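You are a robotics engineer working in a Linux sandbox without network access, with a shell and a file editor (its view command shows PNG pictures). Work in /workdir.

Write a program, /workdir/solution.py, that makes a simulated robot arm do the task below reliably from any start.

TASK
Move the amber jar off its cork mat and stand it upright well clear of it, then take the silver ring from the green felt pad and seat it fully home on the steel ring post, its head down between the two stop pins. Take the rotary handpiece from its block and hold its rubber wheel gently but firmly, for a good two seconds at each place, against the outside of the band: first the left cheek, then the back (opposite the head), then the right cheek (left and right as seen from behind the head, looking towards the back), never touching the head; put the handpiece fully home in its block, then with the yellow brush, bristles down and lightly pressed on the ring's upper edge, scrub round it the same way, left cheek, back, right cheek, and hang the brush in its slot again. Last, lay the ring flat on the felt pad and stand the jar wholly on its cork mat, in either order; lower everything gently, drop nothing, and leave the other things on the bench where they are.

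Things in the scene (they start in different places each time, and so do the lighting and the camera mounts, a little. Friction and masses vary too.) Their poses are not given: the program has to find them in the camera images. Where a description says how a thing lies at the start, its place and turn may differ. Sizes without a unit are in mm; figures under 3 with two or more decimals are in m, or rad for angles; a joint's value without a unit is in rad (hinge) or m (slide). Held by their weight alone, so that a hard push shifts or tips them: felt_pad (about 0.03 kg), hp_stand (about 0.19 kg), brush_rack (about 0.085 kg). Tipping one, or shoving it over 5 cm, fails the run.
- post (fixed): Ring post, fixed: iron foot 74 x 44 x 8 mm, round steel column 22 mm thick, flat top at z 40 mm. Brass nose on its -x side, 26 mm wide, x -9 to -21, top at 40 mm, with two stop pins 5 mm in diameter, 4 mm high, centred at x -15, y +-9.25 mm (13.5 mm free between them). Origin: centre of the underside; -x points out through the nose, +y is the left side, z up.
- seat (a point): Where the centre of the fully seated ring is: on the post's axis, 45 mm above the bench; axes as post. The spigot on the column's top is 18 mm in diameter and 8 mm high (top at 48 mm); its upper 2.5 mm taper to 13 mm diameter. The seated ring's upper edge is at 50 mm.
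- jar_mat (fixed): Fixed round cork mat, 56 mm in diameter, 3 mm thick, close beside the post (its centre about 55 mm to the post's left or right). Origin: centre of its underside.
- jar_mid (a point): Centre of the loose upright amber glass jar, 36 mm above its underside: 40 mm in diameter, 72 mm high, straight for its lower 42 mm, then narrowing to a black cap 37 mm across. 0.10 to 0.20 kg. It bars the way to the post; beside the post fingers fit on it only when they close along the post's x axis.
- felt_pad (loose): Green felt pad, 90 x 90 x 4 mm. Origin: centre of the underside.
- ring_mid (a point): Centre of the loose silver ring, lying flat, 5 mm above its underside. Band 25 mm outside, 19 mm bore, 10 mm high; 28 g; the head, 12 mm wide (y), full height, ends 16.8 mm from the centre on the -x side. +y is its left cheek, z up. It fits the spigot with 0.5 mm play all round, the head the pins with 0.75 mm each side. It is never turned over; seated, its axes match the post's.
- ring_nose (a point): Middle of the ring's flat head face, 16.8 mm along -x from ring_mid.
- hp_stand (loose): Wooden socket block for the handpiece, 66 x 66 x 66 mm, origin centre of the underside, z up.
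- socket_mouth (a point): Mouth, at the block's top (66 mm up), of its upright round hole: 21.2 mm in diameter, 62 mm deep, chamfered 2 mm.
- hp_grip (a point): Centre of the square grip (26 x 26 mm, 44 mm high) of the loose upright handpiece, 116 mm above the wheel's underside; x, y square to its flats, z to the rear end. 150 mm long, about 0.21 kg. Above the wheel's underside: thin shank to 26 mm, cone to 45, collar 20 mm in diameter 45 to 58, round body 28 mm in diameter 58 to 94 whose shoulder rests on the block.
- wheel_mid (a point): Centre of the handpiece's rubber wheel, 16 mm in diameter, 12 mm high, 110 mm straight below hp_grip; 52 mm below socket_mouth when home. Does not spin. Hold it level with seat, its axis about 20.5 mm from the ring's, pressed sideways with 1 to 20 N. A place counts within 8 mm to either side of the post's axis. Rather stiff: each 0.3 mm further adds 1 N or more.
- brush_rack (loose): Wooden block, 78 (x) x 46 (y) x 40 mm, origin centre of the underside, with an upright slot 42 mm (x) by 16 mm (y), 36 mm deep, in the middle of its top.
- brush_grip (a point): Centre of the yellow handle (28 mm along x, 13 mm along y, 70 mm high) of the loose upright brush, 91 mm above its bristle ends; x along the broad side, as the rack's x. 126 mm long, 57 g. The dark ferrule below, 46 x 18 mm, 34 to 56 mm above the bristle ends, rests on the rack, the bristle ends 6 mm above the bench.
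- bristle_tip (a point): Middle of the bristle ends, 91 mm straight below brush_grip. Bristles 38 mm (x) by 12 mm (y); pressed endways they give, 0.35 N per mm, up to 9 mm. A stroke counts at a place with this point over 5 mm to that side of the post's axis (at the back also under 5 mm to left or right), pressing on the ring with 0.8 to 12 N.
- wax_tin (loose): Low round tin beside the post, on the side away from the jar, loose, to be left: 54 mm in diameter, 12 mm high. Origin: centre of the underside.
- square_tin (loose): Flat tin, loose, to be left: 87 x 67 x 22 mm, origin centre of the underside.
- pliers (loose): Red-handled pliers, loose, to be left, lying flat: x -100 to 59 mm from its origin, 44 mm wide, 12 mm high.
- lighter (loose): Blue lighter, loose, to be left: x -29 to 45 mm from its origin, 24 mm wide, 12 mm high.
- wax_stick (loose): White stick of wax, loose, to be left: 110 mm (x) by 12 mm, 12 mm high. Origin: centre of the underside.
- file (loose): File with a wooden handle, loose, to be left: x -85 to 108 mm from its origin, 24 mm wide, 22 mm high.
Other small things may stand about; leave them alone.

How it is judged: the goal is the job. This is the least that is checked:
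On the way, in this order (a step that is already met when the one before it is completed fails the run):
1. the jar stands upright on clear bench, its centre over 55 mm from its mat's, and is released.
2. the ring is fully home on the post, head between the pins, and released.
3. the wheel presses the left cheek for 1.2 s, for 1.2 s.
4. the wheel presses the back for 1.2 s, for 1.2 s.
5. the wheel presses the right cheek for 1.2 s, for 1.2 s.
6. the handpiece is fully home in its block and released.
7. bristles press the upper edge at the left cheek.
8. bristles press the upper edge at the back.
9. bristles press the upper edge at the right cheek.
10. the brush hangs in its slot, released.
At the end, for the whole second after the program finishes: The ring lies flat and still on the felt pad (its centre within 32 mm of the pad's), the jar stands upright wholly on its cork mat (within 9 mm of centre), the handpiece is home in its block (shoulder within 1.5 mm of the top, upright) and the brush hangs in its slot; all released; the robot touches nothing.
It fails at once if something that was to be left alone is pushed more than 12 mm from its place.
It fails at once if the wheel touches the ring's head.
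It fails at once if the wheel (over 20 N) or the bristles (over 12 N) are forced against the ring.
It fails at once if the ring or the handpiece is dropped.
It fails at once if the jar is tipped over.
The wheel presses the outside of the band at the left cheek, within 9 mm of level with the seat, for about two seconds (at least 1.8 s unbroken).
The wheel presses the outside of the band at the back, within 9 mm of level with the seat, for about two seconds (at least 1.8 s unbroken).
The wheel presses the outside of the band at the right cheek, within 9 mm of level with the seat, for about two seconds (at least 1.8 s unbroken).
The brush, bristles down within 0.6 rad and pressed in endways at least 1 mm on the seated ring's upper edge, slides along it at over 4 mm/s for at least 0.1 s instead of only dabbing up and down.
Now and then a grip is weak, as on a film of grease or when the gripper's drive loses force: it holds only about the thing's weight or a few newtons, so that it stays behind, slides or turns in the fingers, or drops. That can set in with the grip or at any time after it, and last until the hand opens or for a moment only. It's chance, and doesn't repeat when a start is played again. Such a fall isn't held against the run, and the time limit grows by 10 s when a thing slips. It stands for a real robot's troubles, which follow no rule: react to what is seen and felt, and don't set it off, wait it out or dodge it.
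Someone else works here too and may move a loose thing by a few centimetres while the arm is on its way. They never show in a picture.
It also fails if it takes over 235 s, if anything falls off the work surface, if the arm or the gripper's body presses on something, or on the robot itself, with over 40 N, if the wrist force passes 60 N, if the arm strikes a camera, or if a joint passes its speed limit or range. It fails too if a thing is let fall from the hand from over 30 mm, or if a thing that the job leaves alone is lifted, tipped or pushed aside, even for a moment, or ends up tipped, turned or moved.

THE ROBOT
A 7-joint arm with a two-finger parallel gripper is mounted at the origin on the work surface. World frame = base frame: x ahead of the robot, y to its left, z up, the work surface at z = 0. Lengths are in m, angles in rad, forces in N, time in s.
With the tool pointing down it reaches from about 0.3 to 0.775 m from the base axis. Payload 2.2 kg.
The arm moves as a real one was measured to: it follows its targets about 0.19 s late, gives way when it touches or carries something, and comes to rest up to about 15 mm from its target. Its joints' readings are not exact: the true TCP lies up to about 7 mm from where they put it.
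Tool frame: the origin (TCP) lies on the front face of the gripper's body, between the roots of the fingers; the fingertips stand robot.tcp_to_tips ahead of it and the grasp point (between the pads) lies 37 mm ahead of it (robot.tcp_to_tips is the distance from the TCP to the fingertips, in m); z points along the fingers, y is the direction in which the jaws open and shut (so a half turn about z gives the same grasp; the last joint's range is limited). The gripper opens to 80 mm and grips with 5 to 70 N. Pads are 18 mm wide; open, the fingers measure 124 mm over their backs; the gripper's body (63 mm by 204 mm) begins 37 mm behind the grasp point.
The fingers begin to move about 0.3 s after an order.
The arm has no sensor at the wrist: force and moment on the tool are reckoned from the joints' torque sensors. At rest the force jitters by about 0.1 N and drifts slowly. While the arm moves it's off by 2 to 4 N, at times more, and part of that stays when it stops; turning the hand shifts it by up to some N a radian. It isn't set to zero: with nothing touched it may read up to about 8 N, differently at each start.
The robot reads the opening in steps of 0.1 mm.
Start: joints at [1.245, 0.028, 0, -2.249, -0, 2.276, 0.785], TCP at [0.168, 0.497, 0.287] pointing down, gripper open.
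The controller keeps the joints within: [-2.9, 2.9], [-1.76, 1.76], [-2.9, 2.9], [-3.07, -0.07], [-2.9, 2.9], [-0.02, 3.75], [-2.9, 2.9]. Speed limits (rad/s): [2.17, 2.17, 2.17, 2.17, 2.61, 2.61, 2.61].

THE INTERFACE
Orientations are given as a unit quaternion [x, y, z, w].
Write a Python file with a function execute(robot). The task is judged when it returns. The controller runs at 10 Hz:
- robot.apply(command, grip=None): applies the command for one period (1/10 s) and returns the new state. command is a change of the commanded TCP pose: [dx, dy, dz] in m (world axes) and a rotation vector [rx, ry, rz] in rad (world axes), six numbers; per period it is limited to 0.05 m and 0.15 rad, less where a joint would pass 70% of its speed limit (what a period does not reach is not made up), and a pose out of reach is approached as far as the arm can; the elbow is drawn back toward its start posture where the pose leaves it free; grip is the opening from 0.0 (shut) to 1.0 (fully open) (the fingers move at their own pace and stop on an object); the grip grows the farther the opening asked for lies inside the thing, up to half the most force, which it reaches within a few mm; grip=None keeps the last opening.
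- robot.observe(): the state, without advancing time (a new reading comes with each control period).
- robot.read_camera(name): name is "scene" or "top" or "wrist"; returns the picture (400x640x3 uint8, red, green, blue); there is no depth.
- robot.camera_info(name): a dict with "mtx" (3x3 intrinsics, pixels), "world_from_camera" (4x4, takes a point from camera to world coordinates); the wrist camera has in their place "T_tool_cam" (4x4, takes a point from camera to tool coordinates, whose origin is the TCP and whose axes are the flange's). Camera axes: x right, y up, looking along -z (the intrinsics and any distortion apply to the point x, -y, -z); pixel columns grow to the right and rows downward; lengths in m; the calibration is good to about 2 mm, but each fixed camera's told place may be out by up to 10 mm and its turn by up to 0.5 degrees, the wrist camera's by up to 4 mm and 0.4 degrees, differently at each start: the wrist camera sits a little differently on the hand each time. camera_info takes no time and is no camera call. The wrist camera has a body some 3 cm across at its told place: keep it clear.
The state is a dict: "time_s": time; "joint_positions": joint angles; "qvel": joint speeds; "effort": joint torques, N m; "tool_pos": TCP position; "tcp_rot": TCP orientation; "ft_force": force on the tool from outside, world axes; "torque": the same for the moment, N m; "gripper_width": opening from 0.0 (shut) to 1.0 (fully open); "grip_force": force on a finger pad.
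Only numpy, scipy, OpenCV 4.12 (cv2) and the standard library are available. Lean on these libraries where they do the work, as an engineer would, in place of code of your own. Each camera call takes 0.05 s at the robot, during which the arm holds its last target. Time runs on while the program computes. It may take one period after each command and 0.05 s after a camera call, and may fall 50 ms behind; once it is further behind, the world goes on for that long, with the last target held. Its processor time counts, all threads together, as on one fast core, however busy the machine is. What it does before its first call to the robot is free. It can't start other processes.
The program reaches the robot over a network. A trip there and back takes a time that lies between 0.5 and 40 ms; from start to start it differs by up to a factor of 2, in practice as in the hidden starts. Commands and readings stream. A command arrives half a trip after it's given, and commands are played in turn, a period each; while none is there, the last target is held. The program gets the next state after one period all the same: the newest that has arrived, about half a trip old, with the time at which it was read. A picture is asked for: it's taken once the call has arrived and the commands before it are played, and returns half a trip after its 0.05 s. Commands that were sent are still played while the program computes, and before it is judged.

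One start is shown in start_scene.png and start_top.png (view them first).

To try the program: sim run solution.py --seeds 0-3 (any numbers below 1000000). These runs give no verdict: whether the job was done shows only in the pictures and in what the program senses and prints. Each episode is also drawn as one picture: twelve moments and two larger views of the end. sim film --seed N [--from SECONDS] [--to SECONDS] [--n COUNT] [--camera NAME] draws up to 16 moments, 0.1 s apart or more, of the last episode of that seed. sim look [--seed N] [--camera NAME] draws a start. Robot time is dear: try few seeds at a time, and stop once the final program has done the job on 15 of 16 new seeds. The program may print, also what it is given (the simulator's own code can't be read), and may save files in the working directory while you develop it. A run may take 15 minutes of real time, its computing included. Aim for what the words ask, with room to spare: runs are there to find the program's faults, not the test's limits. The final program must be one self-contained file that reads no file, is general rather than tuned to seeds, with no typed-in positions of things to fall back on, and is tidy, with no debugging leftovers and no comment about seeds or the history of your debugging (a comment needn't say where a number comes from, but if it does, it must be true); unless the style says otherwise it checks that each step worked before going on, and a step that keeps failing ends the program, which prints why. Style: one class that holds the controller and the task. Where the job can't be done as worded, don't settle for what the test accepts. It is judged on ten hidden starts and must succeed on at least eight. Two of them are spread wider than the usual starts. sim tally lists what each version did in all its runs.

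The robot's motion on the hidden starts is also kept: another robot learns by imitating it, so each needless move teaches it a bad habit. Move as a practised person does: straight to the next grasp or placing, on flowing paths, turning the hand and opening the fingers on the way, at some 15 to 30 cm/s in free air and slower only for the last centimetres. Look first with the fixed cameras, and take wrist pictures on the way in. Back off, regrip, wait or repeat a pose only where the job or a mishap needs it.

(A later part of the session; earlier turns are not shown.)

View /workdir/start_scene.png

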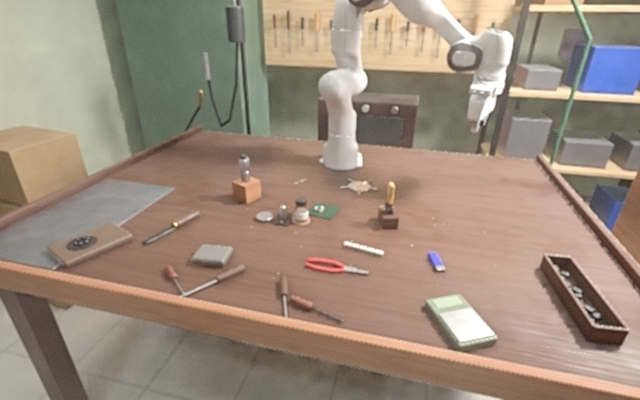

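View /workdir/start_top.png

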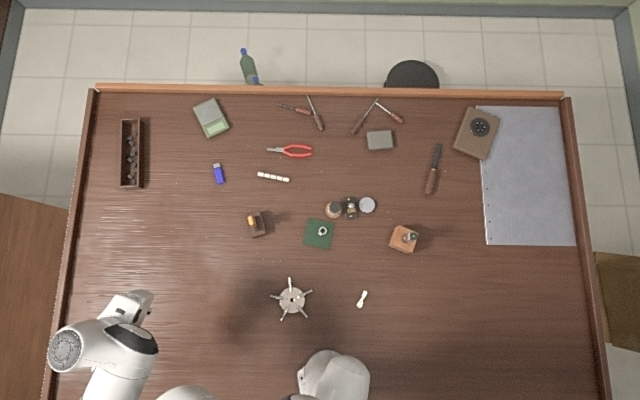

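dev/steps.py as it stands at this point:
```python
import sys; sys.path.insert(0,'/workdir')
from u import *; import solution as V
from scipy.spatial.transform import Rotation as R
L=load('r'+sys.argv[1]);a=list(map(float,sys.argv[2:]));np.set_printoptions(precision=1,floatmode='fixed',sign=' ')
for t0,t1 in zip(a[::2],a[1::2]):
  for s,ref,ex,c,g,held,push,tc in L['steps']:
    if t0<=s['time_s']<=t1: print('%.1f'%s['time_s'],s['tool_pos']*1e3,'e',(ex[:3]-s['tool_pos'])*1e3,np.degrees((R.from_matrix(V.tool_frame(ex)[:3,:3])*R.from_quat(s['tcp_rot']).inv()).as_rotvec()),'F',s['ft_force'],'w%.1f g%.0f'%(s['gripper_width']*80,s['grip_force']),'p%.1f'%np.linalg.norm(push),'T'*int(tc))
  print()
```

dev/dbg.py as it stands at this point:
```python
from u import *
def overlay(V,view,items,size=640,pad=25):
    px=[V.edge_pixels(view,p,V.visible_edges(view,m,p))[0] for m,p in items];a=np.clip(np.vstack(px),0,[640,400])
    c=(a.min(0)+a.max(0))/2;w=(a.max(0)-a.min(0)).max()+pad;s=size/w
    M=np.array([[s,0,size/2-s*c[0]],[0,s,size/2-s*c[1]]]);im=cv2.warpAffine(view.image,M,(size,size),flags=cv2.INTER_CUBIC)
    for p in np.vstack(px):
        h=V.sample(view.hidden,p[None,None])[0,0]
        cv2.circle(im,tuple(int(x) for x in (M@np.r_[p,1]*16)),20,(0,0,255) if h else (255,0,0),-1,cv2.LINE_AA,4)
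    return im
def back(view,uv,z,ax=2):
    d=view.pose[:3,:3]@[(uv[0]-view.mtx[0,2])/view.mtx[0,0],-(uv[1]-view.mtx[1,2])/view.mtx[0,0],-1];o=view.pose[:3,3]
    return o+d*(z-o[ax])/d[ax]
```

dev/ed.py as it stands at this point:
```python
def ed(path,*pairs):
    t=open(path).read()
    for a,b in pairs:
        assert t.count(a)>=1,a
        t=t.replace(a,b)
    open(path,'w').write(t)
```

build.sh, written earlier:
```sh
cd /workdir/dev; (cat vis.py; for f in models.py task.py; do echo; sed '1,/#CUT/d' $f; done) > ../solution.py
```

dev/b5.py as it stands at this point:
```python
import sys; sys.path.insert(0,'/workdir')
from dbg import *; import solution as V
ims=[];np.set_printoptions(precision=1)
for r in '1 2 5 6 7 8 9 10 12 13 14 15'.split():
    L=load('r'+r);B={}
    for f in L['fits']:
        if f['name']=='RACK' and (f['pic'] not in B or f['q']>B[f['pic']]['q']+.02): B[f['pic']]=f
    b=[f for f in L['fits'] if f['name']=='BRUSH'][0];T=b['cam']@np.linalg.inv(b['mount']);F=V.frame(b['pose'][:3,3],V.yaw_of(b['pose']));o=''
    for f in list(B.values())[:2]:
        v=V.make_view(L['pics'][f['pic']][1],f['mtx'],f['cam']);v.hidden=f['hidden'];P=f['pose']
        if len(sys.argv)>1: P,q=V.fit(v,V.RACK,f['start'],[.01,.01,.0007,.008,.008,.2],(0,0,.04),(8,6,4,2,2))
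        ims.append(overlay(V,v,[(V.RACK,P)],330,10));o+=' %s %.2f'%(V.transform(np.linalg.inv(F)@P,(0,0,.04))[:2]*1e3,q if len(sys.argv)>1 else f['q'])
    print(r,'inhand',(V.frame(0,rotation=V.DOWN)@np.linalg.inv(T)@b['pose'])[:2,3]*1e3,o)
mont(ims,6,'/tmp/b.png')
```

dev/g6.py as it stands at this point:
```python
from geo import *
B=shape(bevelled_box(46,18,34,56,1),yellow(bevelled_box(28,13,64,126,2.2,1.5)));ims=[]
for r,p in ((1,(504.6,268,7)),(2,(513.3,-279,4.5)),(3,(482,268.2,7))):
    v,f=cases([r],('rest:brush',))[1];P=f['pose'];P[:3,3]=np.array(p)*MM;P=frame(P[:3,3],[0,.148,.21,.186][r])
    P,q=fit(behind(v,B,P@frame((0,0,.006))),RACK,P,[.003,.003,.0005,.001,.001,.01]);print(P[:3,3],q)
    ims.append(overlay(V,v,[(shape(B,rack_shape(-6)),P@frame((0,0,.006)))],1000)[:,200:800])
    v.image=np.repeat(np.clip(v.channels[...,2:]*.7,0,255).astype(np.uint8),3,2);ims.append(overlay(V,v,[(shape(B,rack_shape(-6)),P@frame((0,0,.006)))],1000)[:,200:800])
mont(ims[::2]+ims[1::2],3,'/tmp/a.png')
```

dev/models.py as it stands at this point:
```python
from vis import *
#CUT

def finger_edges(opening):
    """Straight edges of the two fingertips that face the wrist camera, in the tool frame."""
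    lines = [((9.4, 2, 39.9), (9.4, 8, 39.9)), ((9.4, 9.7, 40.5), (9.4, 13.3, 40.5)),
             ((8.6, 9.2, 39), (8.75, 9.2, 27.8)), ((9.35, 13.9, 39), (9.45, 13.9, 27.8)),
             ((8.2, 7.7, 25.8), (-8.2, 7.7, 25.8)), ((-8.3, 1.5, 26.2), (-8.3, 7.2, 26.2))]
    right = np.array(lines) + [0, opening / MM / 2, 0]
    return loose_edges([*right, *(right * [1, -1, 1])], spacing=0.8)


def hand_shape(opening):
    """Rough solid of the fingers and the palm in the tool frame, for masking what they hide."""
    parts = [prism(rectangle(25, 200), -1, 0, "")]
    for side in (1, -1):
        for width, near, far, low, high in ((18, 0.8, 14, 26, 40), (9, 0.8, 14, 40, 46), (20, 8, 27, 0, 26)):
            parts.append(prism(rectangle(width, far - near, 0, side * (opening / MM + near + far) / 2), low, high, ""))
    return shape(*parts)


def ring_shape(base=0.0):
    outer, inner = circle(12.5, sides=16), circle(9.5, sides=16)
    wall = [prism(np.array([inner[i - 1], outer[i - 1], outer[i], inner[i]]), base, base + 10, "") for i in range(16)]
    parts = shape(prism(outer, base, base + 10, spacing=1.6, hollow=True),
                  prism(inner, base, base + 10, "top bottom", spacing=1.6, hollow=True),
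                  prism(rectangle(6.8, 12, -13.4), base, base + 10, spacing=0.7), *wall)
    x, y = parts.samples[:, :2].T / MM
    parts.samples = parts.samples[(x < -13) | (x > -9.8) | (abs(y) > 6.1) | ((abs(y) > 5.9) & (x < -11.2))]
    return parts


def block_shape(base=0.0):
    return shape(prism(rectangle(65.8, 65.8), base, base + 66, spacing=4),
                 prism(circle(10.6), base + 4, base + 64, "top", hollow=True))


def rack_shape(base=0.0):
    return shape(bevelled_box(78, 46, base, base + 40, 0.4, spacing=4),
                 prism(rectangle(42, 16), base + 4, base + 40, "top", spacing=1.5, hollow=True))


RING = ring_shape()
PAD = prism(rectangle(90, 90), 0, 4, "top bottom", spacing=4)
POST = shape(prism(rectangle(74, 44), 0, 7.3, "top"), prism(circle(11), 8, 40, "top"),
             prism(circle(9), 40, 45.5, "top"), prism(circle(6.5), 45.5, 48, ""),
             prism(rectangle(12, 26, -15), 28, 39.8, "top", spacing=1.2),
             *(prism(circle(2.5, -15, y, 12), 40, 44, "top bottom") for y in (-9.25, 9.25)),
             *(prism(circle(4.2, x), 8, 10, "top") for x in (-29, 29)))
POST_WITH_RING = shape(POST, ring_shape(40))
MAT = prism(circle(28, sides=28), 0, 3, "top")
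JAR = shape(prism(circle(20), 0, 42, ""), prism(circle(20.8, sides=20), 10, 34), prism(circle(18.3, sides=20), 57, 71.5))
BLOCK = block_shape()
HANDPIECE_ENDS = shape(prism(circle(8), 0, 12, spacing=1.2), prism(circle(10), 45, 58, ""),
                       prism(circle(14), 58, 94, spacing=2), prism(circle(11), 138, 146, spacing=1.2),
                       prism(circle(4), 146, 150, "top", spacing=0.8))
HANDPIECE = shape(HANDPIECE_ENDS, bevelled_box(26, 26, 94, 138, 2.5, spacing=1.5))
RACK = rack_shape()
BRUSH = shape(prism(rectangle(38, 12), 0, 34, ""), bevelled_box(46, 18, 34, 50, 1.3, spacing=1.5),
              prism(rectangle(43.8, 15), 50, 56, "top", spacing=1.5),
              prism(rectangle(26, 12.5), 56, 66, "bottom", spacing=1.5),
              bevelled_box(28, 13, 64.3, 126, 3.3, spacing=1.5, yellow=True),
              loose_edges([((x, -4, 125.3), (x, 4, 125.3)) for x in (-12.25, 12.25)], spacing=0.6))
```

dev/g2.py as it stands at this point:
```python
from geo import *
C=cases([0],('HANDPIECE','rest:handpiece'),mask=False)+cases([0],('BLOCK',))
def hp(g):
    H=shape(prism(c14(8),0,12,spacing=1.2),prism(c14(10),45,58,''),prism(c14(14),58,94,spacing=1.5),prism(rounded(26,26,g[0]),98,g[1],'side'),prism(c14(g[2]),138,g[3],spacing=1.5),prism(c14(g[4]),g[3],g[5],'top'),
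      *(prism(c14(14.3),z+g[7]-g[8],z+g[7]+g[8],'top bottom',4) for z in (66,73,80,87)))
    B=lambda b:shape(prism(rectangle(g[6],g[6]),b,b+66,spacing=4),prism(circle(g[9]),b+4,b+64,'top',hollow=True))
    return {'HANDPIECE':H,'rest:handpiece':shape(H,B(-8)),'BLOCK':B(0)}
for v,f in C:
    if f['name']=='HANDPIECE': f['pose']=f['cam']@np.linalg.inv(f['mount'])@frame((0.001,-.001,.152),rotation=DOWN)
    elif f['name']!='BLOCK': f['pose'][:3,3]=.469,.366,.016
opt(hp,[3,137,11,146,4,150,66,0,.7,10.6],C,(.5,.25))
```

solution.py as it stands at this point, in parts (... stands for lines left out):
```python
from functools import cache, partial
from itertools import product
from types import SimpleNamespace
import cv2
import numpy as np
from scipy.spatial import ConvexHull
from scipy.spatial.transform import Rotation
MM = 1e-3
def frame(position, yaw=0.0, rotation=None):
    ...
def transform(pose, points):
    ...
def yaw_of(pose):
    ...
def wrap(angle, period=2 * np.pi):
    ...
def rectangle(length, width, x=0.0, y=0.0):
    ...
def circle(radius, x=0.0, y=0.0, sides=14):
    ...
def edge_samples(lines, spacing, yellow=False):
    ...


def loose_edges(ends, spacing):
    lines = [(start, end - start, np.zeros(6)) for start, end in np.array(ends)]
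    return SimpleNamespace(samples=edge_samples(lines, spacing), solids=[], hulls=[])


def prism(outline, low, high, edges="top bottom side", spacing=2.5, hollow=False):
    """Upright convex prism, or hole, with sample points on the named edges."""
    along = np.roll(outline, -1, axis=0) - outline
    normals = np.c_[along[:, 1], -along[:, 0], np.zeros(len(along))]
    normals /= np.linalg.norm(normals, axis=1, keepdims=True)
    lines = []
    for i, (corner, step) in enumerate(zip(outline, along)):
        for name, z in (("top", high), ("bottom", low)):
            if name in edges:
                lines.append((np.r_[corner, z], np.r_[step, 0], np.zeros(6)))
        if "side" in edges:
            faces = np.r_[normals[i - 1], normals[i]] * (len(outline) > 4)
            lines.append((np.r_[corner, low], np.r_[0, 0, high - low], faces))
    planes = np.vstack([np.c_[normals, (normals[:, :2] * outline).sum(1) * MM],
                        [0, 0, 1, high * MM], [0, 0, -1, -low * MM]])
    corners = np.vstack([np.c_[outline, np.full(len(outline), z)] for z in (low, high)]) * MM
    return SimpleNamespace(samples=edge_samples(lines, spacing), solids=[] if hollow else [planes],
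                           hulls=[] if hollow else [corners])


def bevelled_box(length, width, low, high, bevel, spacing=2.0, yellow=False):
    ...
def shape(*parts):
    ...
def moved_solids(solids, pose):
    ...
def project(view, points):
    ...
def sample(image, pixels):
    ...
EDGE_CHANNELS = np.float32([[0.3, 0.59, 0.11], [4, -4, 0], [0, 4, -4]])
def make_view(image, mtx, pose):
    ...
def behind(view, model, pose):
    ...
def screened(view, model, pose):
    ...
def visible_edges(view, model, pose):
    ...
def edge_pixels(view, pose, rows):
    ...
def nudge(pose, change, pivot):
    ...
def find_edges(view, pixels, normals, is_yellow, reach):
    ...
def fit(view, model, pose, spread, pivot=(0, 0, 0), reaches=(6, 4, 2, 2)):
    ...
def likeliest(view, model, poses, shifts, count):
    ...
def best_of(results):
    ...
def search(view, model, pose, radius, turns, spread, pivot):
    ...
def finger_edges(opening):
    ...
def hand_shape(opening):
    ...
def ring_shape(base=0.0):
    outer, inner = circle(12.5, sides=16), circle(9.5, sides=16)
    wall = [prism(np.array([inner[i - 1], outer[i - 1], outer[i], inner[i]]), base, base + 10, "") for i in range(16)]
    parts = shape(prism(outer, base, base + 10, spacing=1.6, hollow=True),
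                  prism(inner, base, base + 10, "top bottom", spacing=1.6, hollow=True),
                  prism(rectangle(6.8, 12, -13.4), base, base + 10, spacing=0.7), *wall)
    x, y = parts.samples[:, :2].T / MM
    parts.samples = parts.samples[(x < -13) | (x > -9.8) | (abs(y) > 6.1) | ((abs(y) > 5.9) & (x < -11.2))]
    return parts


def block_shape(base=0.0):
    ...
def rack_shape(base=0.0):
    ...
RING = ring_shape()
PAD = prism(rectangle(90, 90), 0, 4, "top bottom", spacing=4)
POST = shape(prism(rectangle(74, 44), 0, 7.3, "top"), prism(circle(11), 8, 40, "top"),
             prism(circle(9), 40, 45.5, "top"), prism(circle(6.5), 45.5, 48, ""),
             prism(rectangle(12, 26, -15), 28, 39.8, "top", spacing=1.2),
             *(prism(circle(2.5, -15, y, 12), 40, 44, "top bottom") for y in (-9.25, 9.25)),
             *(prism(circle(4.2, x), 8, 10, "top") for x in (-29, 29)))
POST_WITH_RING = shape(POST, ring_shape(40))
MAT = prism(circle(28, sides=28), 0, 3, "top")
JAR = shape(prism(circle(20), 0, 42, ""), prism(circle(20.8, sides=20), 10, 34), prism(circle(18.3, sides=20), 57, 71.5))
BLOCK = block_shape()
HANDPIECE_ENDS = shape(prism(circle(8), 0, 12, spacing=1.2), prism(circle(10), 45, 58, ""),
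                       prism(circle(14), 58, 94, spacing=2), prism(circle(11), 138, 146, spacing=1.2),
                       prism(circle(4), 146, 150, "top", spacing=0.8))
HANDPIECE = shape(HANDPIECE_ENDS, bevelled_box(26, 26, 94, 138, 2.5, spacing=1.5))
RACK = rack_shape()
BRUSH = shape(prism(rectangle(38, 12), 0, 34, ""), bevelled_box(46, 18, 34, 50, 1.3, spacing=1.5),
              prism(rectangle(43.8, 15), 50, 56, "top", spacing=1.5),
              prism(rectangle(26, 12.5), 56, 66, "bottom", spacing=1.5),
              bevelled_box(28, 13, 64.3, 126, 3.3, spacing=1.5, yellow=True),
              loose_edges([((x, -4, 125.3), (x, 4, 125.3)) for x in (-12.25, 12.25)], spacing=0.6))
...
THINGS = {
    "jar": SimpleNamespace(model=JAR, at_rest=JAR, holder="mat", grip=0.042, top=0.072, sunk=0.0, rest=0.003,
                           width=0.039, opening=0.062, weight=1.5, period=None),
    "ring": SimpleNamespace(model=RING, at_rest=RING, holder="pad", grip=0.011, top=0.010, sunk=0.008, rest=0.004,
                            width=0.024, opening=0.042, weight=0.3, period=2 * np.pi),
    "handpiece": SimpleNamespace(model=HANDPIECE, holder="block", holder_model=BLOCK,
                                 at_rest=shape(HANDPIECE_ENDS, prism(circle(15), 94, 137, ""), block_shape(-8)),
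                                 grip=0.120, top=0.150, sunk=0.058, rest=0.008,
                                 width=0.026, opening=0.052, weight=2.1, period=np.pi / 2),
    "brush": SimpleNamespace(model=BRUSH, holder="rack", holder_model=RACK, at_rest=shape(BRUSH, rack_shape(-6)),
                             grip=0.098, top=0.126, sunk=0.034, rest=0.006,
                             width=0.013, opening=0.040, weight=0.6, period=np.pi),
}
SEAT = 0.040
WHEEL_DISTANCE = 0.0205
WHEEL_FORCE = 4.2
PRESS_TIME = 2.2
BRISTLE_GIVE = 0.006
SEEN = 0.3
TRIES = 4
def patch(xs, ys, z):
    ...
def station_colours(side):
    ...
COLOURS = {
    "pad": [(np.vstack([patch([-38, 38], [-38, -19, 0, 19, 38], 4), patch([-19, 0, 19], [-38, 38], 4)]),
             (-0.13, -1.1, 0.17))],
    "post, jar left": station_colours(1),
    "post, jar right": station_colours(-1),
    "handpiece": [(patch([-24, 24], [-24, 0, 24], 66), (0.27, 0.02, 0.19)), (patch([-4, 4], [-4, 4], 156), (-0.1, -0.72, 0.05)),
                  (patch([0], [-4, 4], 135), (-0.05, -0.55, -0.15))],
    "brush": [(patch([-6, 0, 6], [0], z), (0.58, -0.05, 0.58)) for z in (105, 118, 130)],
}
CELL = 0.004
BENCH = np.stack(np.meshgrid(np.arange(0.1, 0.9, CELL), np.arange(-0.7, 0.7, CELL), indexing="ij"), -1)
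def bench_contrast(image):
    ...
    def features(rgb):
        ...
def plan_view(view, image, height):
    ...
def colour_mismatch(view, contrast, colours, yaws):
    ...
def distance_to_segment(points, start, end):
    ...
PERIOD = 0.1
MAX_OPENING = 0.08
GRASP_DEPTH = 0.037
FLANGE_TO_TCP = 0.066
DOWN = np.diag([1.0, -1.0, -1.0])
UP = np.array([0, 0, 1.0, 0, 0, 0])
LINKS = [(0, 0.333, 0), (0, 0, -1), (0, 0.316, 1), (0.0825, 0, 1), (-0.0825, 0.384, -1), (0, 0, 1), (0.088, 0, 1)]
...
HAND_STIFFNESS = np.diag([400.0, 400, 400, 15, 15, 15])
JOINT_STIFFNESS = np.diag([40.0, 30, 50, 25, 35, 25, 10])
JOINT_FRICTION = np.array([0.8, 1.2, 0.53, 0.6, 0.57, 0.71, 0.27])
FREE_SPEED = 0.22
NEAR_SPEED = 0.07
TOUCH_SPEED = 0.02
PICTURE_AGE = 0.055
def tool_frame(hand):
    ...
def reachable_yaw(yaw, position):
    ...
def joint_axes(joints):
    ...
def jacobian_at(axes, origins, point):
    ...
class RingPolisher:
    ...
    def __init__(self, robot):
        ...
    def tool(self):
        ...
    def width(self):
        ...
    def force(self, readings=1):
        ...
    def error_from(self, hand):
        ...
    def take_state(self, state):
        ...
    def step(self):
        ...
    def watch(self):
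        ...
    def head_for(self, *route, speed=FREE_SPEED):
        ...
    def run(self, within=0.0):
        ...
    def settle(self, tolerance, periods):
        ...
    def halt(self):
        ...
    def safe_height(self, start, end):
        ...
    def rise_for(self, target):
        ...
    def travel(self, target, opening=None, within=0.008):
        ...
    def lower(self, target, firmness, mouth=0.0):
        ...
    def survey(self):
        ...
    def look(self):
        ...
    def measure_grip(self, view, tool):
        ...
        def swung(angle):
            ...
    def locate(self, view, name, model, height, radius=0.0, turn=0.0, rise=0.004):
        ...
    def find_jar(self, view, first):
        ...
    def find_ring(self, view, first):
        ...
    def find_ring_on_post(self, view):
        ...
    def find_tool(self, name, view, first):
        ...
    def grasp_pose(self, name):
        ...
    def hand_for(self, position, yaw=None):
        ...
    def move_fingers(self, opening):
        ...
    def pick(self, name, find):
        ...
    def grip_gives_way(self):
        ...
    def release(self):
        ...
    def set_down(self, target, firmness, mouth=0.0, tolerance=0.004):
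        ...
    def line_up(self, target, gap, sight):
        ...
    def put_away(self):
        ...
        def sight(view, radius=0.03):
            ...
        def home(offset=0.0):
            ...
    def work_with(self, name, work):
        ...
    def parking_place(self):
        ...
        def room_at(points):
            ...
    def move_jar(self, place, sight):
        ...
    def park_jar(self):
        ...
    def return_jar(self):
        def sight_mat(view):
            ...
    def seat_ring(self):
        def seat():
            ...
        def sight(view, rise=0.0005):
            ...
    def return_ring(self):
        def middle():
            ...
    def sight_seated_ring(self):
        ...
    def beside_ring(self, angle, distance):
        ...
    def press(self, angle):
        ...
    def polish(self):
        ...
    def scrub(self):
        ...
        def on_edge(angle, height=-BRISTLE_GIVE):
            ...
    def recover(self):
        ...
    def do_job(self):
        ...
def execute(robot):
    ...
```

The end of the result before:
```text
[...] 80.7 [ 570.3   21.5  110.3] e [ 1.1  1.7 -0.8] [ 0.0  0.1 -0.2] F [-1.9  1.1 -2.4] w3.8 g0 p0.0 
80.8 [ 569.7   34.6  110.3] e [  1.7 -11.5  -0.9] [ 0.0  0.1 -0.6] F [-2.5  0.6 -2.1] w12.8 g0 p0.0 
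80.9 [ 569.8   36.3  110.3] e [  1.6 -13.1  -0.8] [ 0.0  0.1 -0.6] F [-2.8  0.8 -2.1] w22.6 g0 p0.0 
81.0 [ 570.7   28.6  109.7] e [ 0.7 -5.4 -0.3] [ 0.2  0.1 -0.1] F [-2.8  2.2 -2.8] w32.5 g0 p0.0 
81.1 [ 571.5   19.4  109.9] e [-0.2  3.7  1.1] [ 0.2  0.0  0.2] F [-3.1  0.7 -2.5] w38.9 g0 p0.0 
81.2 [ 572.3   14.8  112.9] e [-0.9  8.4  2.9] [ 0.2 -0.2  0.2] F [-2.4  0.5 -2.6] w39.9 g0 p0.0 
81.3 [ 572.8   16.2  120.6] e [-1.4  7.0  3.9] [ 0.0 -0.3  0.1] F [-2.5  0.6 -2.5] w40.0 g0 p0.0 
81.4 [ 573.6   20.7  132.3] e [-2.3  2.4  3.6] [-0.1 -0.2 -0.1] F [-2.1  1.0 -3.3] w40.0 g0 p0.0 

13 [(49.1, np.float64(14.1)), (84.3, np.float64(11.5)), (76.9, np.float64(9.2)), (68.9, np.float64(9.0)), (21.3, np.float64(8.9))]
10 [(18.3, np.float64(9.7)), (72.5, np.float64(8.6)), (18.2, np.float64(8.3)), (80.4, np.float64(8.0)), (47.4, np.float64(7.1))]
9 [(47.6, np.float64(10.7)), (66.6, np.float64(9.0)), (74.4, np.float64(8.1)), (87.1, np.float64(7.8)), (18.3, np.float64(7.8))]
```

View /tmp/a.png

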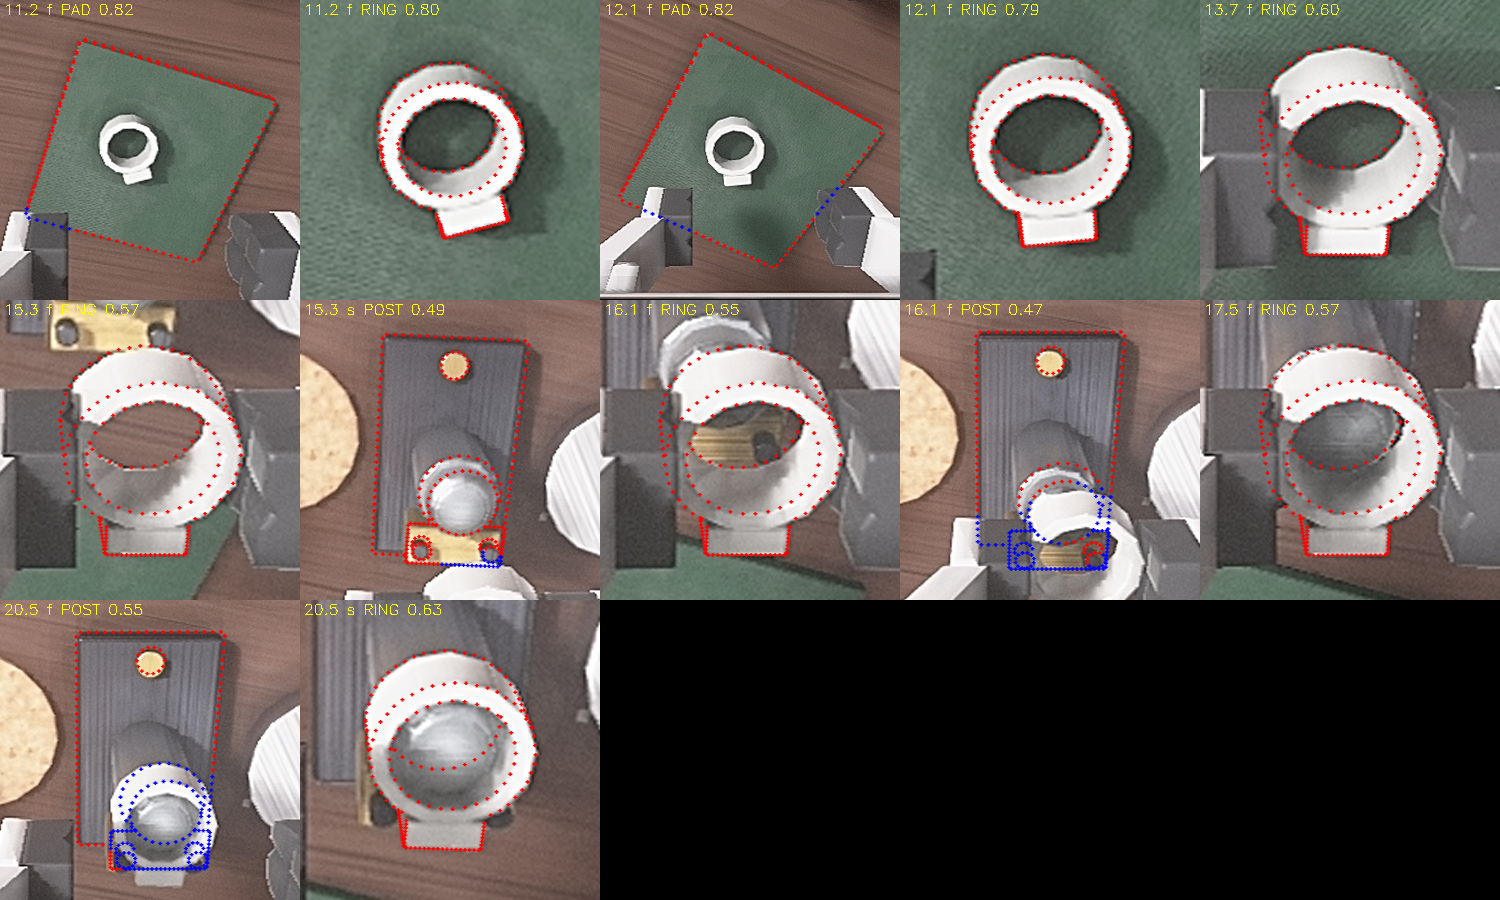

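```bash
cd /workdir/dev; python3 steps.py 13 48.6 49.4; cat > p1.py <<'E'
import sys; sys.path.insert(0,'/workdir')
from dbg import *; import solution as V
from solution import shape,prism,circle,rectangle
from multiprocessing import Pool
cv2.setNumThreads(0);np.set_printoptions(precision=2)
C=[]
for r in '1 2 5 6 7 8 9 10 12 13 14 15'.split():
    L=load('r'+r);B={}
    for f in L['fits']:
        k=f['pic'],f['name']
        if k not in B or f['q']>B[k]['q']+.02: B[k]=f
    st=[s for s in L['steps'] if s[5]=='ring' and s[0]['time_s']<30][-1][0];T=V.frame(st['tool_pos'],rotation=V.Rotation.from_quat(st['tcp_rot']).as_matrix())
    g=[f for f in B.values() if f['name']=='RING' and f['held'] and L['pics'][f['pic']][2]['time_s']<30][-1];seat=T@g['mount']@np.linalg.inv(g['cam'])@g['pose']
    for f in B.values():
        if f['name'][:4]=='POST':
            v=V.make_view(L['pics'][f['pic']][1],f['mtx'],f['cam']);v.hidden=f['hidden'];P=V.frame(V.transform(f['pose'],(0,0,.04))-(0,0,.04),V.yaw_of(f['pose']))
            if f['held']=='ring' or (f['pic'],'RING') in B: P[2,3]=seat[2,3]-.04
            C.append((f['name']!='POST',f['held'],v,P,seat,B.get((f['pic'],'RING'))))
def M(p,e='top bottom'): return shape(prism(rectangle(74,44),0,p[0],e.replace('top','')),prism(rectangle(74-p[1],44-p[1]),0,p[0],'top'),prism(circle(p[2]),8,p[3],"top"),prism(circle(9),40,p[4],"top"),prism(circle(6.5),45.5,48,""),
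   prism(rectangle(p[5],p[6],-15),28,p[7],"top",spacing=1.2),*(prism(circle(2.5,-15,y,12),40,44,"top bottom") for y in (-9.25,9.25)),*(prism(circle(p[8],x),8,p[9],"top") for x in (-p[10],p[10])))
def one(a):
    p,e,k=a;m=M(p,e);m2=shape(m,V.ring_shape(40))
    return [V.fit(c[2],m2 if c[0] else m,c[3],[.01,.01,.0005,.008,.008,.2],(0,0,.04),(5,3,2,2)) for c in C[k::4]]
PL=Pool(4)
def F(p,e='top bottom'):
    o=[0]*len(C)
    for k,x in enumerate(PL.map(one,[(p,e,k) for k in range(4)])): o[k::4]=x
    return o
S=lambda p:np.mean([q for _,q in F(p)])
def show(p,e='top bottom'):
    R=F(p,e);A=np.array([np.r_[(np.linalg.inv(P)@c[4])[:2,3]*1e3,np.degrees(V.yaw_of(c[4])-V.yaw_of(P)),q] for c,(P,q) in zip(C,R) if c[1]=='ring'])
    print(np.mean([q for _,q in R]),'far',A[::2].mean(0),A[::2].std(0),'near',A[1::2].mean(0),A[1::2].std(0))
p=np.array([7.3,0,11,40,45.5,12,26,39.8,4.2,10,29.]);show(p,'top');show(p);b=S(p)
for st in (.8,.4,.2):
    for i in range(len(p)):
      for d in (-1,1):
        while 1:
          t=p.copy();t[i]+=d*st;s=S(t)
          if s<=b+.0005: break
          p,b=t,s
    print(p.round(2).tolist(),b);show(p)
R=F(p);mont([overlay(V,c[2],[(M(p),P)],500,10) for c,(P,q) in zip(C,R) if c[1]=='ring'][::2][:12],4,'/tmp/a.png')
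E
time python3 p1.py
```

View /tmp/a.png

```text
48.6 [ 591.8  341.2  185.2] e [ 0.5  0.5 -0.2] [ 0.1  0.0  0.0] F [ 2.0  8.8  1.8] w25.6 g35 p0.0 
48.7 [ 591.7  341.4  180.0] e [ 0.6  0.3  0.3] [ 0.1 -0.0  0.0] F [ 2.5  8.7  0.1] w25.6 g35 p0.0 
48.8 [ 591.8  341.5  177.6] e [ 0.5  0.2 -0.5] [ 0.1 -0.0  0.0] F [ 2.3  9.1  0.4] w25.6 g35 p0.0 
48.9 [ 591.9  341.7  175.3] e [ 0.4  0.0 -0.7] [ 0.0 -0.0  0.0] F [ 2.4  9.5  0.5] w25.6 g35 p0.0 
49.0 [ 591.9  341.8  172.9] e [ 0.5 -0.1 -0.5] [ 0.0 -0.0  0.0] F [ 2.1  9.5  0.9] w25.6 g35 p0.0 
49.1 [ 591.9  341.8  170.4] e [ 0.5 -0.1 -0.1] [ 0.0 -0.0  0.0] F [-2.0  8.3 15.0] w25.6 g35 p0.0 
49.2 [ 592.1  342.0  170.5] e [ 0.2 -0.3 -2.2] [-0.0  0.1  0.0] F [ 1.0  8.9  3.8] w25.6 g35 p0.0 
49.3 [ 592.2  342.0  170.4] e [ 0.2 -0.3 -4.2] [-0.0  0.1  0.0] F [ 0.9  8.8  3.9] w25.6 g35 p0.0 T

0.6072892129459525 far [-1.03  0.56  0.34  0.55] [0.78 0.81 0.36 0.04] near [-0.45  0.97  0.12  0.56] [0.97 0.32 0.3  0.06]
0.6019805632796031 far [-0.93  0.61  0.42  0.55] [0.75 0.86 0.45 0.04] near [-0.09  0.95  0.12  0.58] [0.24 0.28 0.25 0.04]
[1.7, 0.0, 11.0, 40.0, 46.3, 12.0, 26.8, 39.0, 4.2, 9.2, 29.0] 0.6368721490099971
0.6368721490099971 far [-0.69  0.72  0.4   0.58] [1.02 0.96 0.49 0.05] near [0.16 0.94 0.23 0.63] [0.91 0.38 0.27 0.07]
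[1.7, 0.0, 11.0, 40.0, 46.3, 12.0, 26.8, 39.0, 4.2, 8.8, 29.0] 0.6376158251147962
0.6376158251147962 far [-0.69  0.71  0.4   0.58] [1.02 0.96 0.48 0.05] near [0.19 0.94 0.25 0.63] [0.89 0.38 0.27 0.07]
[1.7, 0.0, 11.0, 40.0, 46.3, 12.0, 26.8, 39.0, 4.2, 8.8, 29.0] 0.6376158251147962
0.6376158251147962 far [-0.69  0.71  0.4   0.58] [1.02 0.96 0.48 0.05] near [0.19 0.94 0.25 0.63] [0.89 0.38 0.27 0.07]

real	0m13.880s
user	0m49.062s
sys	0m0.729s
```

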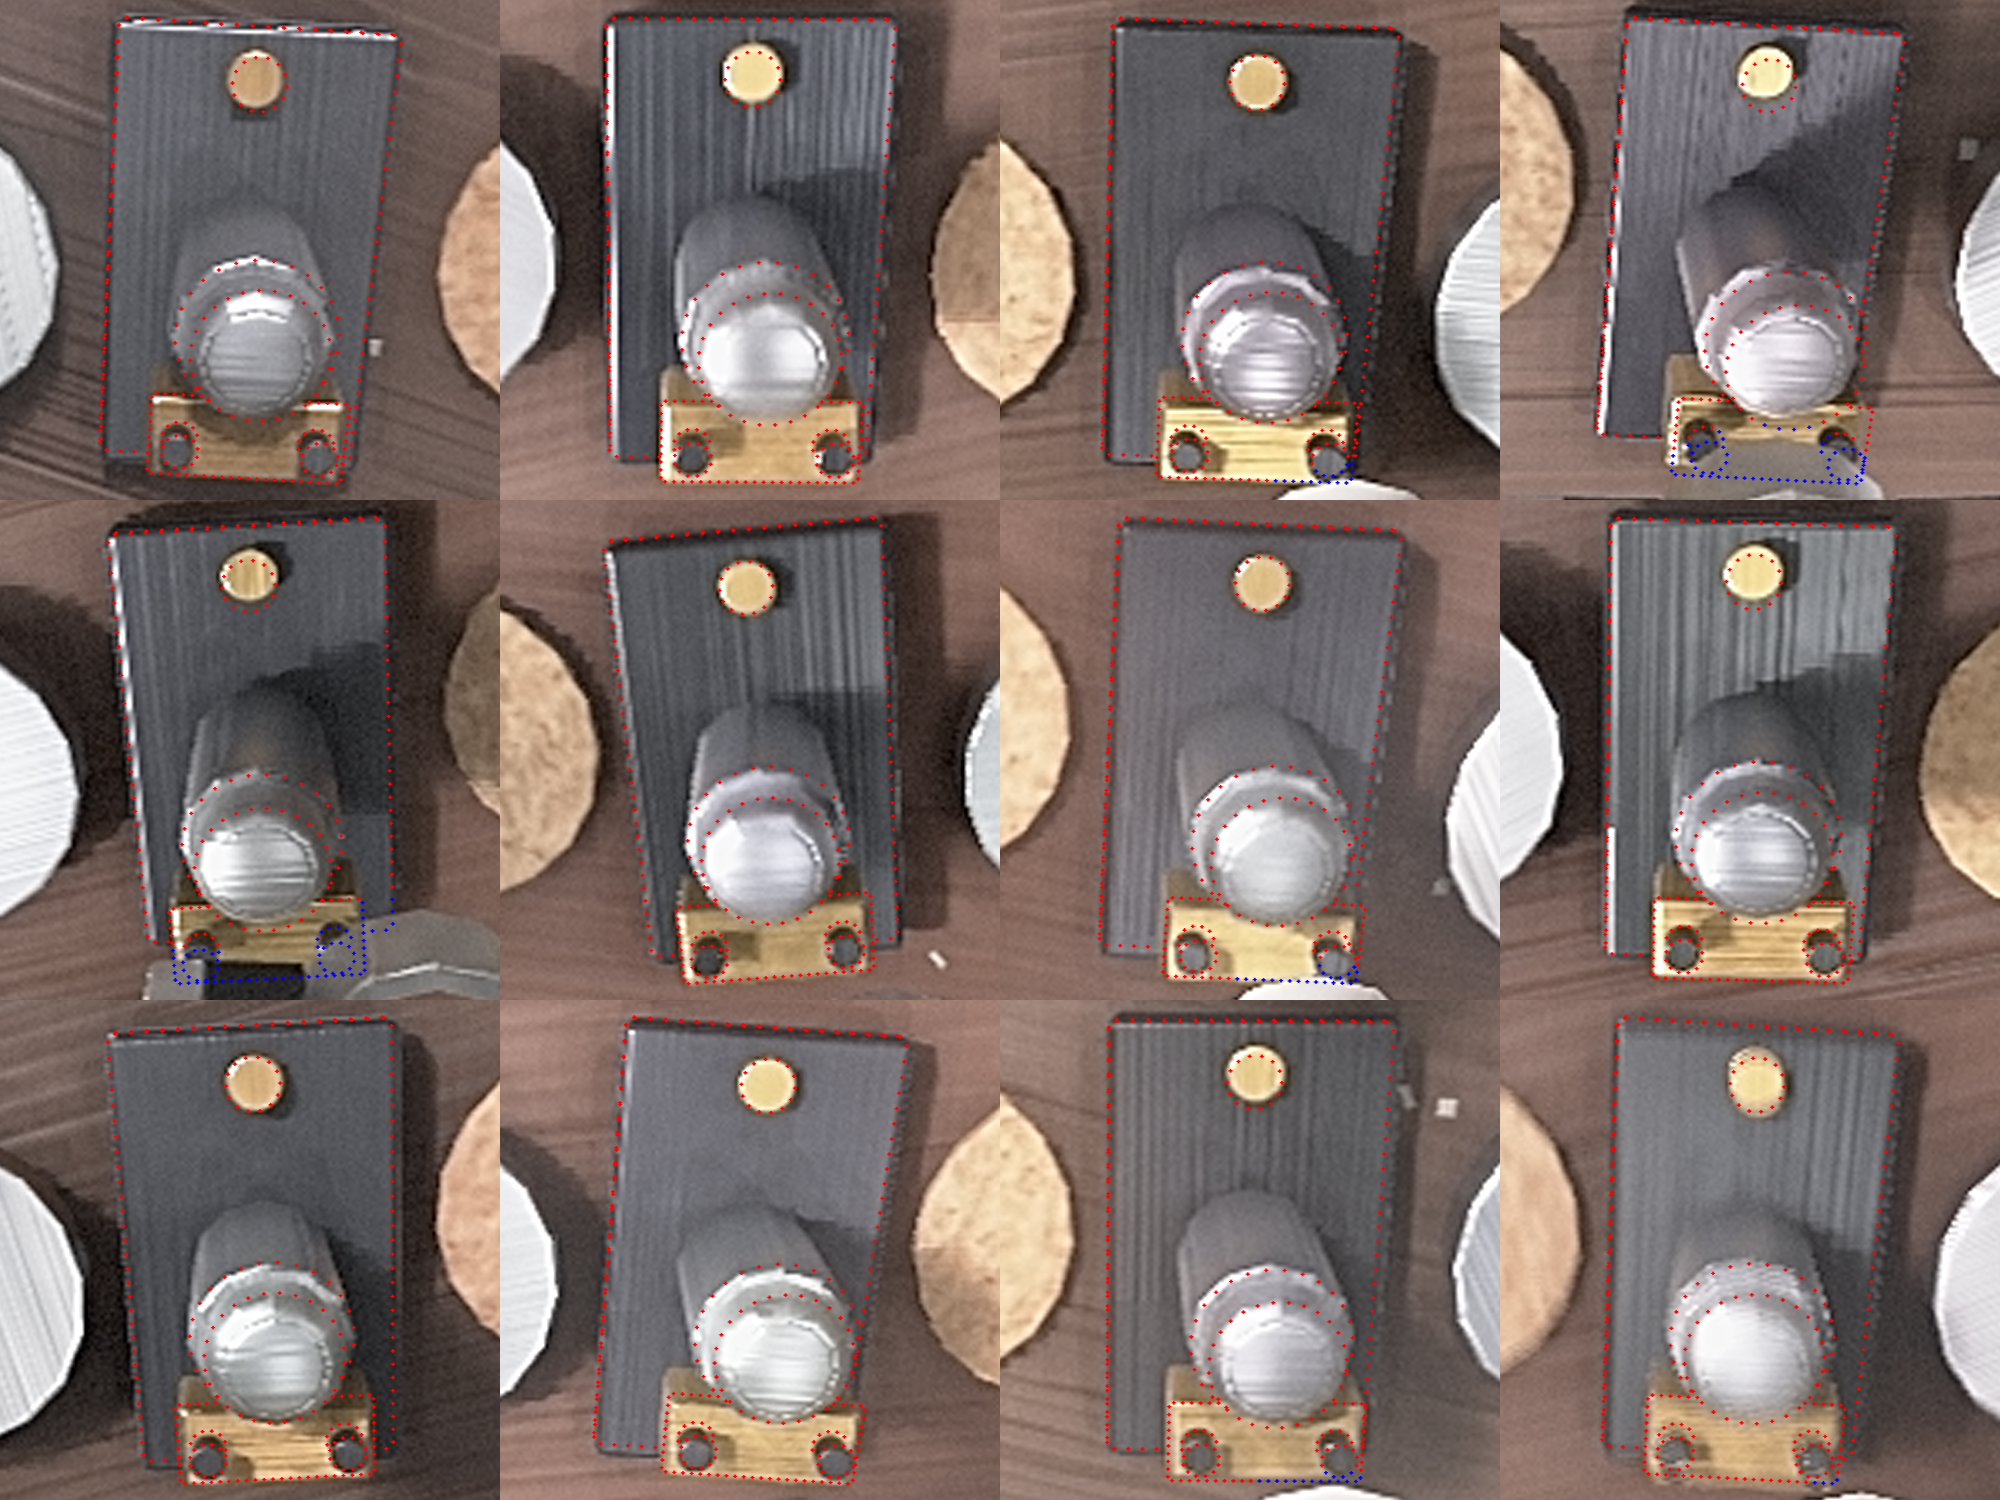

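```bash
cd /workdir/dev; python3 - <<'E'
from ed import ed
ed('models.py',('0, 7.3, "top")','0, 7.3, "top bottom")'))
E
sh build.sh; cat > p2.py <<'E'
import sys; sys.path.insert(0,'/workdir')
from dbg import *; import solution as V
np.set_printoptions(precision=1,floatmode='fixed',sign=' ')
for r in '1 2 5 6 7 8 9 10 12 13 14 15'.split():
    L=load('r'+r);B={}
    for f in L['fits']:
        k=f['pic'],f['name']
        if k not in B or f['q']>B[k]['q']+.02: B[k]=f
    o=''
    for n,piv in (('JAR',.04),('POST_WITH_RING',.04),('BLOCK',.06),('rest:handpiece',.1),('rest:brush',.1)):
        m=V.THINGS[n[5:]].at_rest if ':' in n else getattr(V,n);A=[]
        for f in B.values():
            if f['name']!=n or f['held']=='jar': continue
            v=V.make_view(L['pics'][f['pic']][1],f['mtx'],f['cam']);v.hidden=f['hidden'];P,q=V.fit(v,m,f['pose'],[.01,.01,.004,.05,.05,.2],(0,0,piv),(3,2,2))
            T=f['cam']@np.linalg.inv(f['mount']);A.append(np.degrees((V.DOWN@T[:3,:3].T@P[:3,2])[:2]))
        o+=' %s'%np.median(A,0)
    told=np.array(L['pics'][2][3]['T_tool_cam']);D=f['mount']@np.linalg.inv(told)
    print('%2s'%r,o,'mount',(f['mount']-told)[:3,3]*1e3,np.degrees(cv2.Rodrigues(D[:3,:3])[0].ravel()))
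np.set_printoptions(precision=4);print(L['pics'][2][3])
E
python3 p2.py
```

```text
 1  [ 0.5  0.4] [ 0.0  1.1] [ 1.3  0.9] [ 0.5  1.3] [-2.5  0.3] mount [ 1.1  2.5 -0.0] [-0.0 -0.0  0.1]
 2  [ 0.4  1.0] [-0.5  1.1] [-0.9  1.6] [-1.6  0.5] [-0.5  1.5] mount [ 2.4 -0.6 -0.7] [ 0.1  0.0 -0.1]
 5  [ 0.3  0.9] [-0.9  0.6] [ 0.3  0.6] [ 0.1  1.5] [-2.2  0.8] mount [-3.0 -1.1 -2.3] [ 0.0 -0.0 -0.1]
 6  [ 0.5  0.5] [ 0.3  0.9] [-1.3  0.1] [-1.1  0.2] [ 2.0  3.0] mount [-0.6 -1.4  2.2] [-0.0  0.0  0.0]
 7  [ 0.4  1.0] [-0.1  1.2] [-1.1 -0.4] [-1.0  0.6] [-0.4  1.0] mount [-0.7  1.0  0.5] [-0.0  0.0  0.1]
 8  [ 0.7  1.0] [-0.9  1.2] [-0.5  1.2] [-1.3  1.0] [-0.1  1.5] mount [ 0.3  1.5  0.5] [ 0.1 -0.0 -0.1]
 9  [ 0.4  1.0] [-0.8  1.5] [-0.8 -0.2] [-1.3  0.8] [-0.3  1.3] mount [-0.4 -1.7  0.6] [ 0.0 -0.0 -0.0]
10  [ 0.5  0.5] [ 0.4  0.8] [-0.9  1.0] [-1.1  0.2] [-0.6  0.4] mount [ 1.8  2.3 -2.3] [-0.1  0.0  0.1]
12  [ 0.1  0.9] [-0.9  0.1] [-1.2 -0.6] [-1.3  0.1] [-0.7  1.1] mount [-1.8  0.0  1.6] [ 0.0 -0.0 -0.0]
13  [ 0.4  1.1] [-1.2  1.5] [-0.5 -1.4] [-1.4  1.1] [-1.8  1.1] mount [-0.4 -2.0  1.3] [ 0.1 -0.0 -0.1]
14  [ 0.3  0.5] [-0.5  1.0] [ 0.3  1.0] [-0.2  1.0] [-1.8  0.8] mount [ 1.3 -1.2  0.2] [-0.0 -0.0  0.0]
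15  [ 0.3  1.1] [-0.5  1.3] [-0.7 -0.7] [-0.4 -0.6] [-0.4  0.7] mount [-1.3  3.4  1.7] [-0.0  0.0  0.0]
{'mtx': array([[ 317.7093,    0.0000,  321.0063],
       [   0.0000,  317.7093,  200.5801],
       [   0.0000,    0.0000,    1.0000]]), 'T_tool_cam': array([[ 0.0005,  0.9507,  0.3102,  0.0669],
       [ 1.0000, -0.0002, -0.0011, -0.0180],
       [-0.0009,  0.3102, -0.9507, -0.0473],
       [ 0.0000,  0.0000,  0.0000,  1.0000]])}
```

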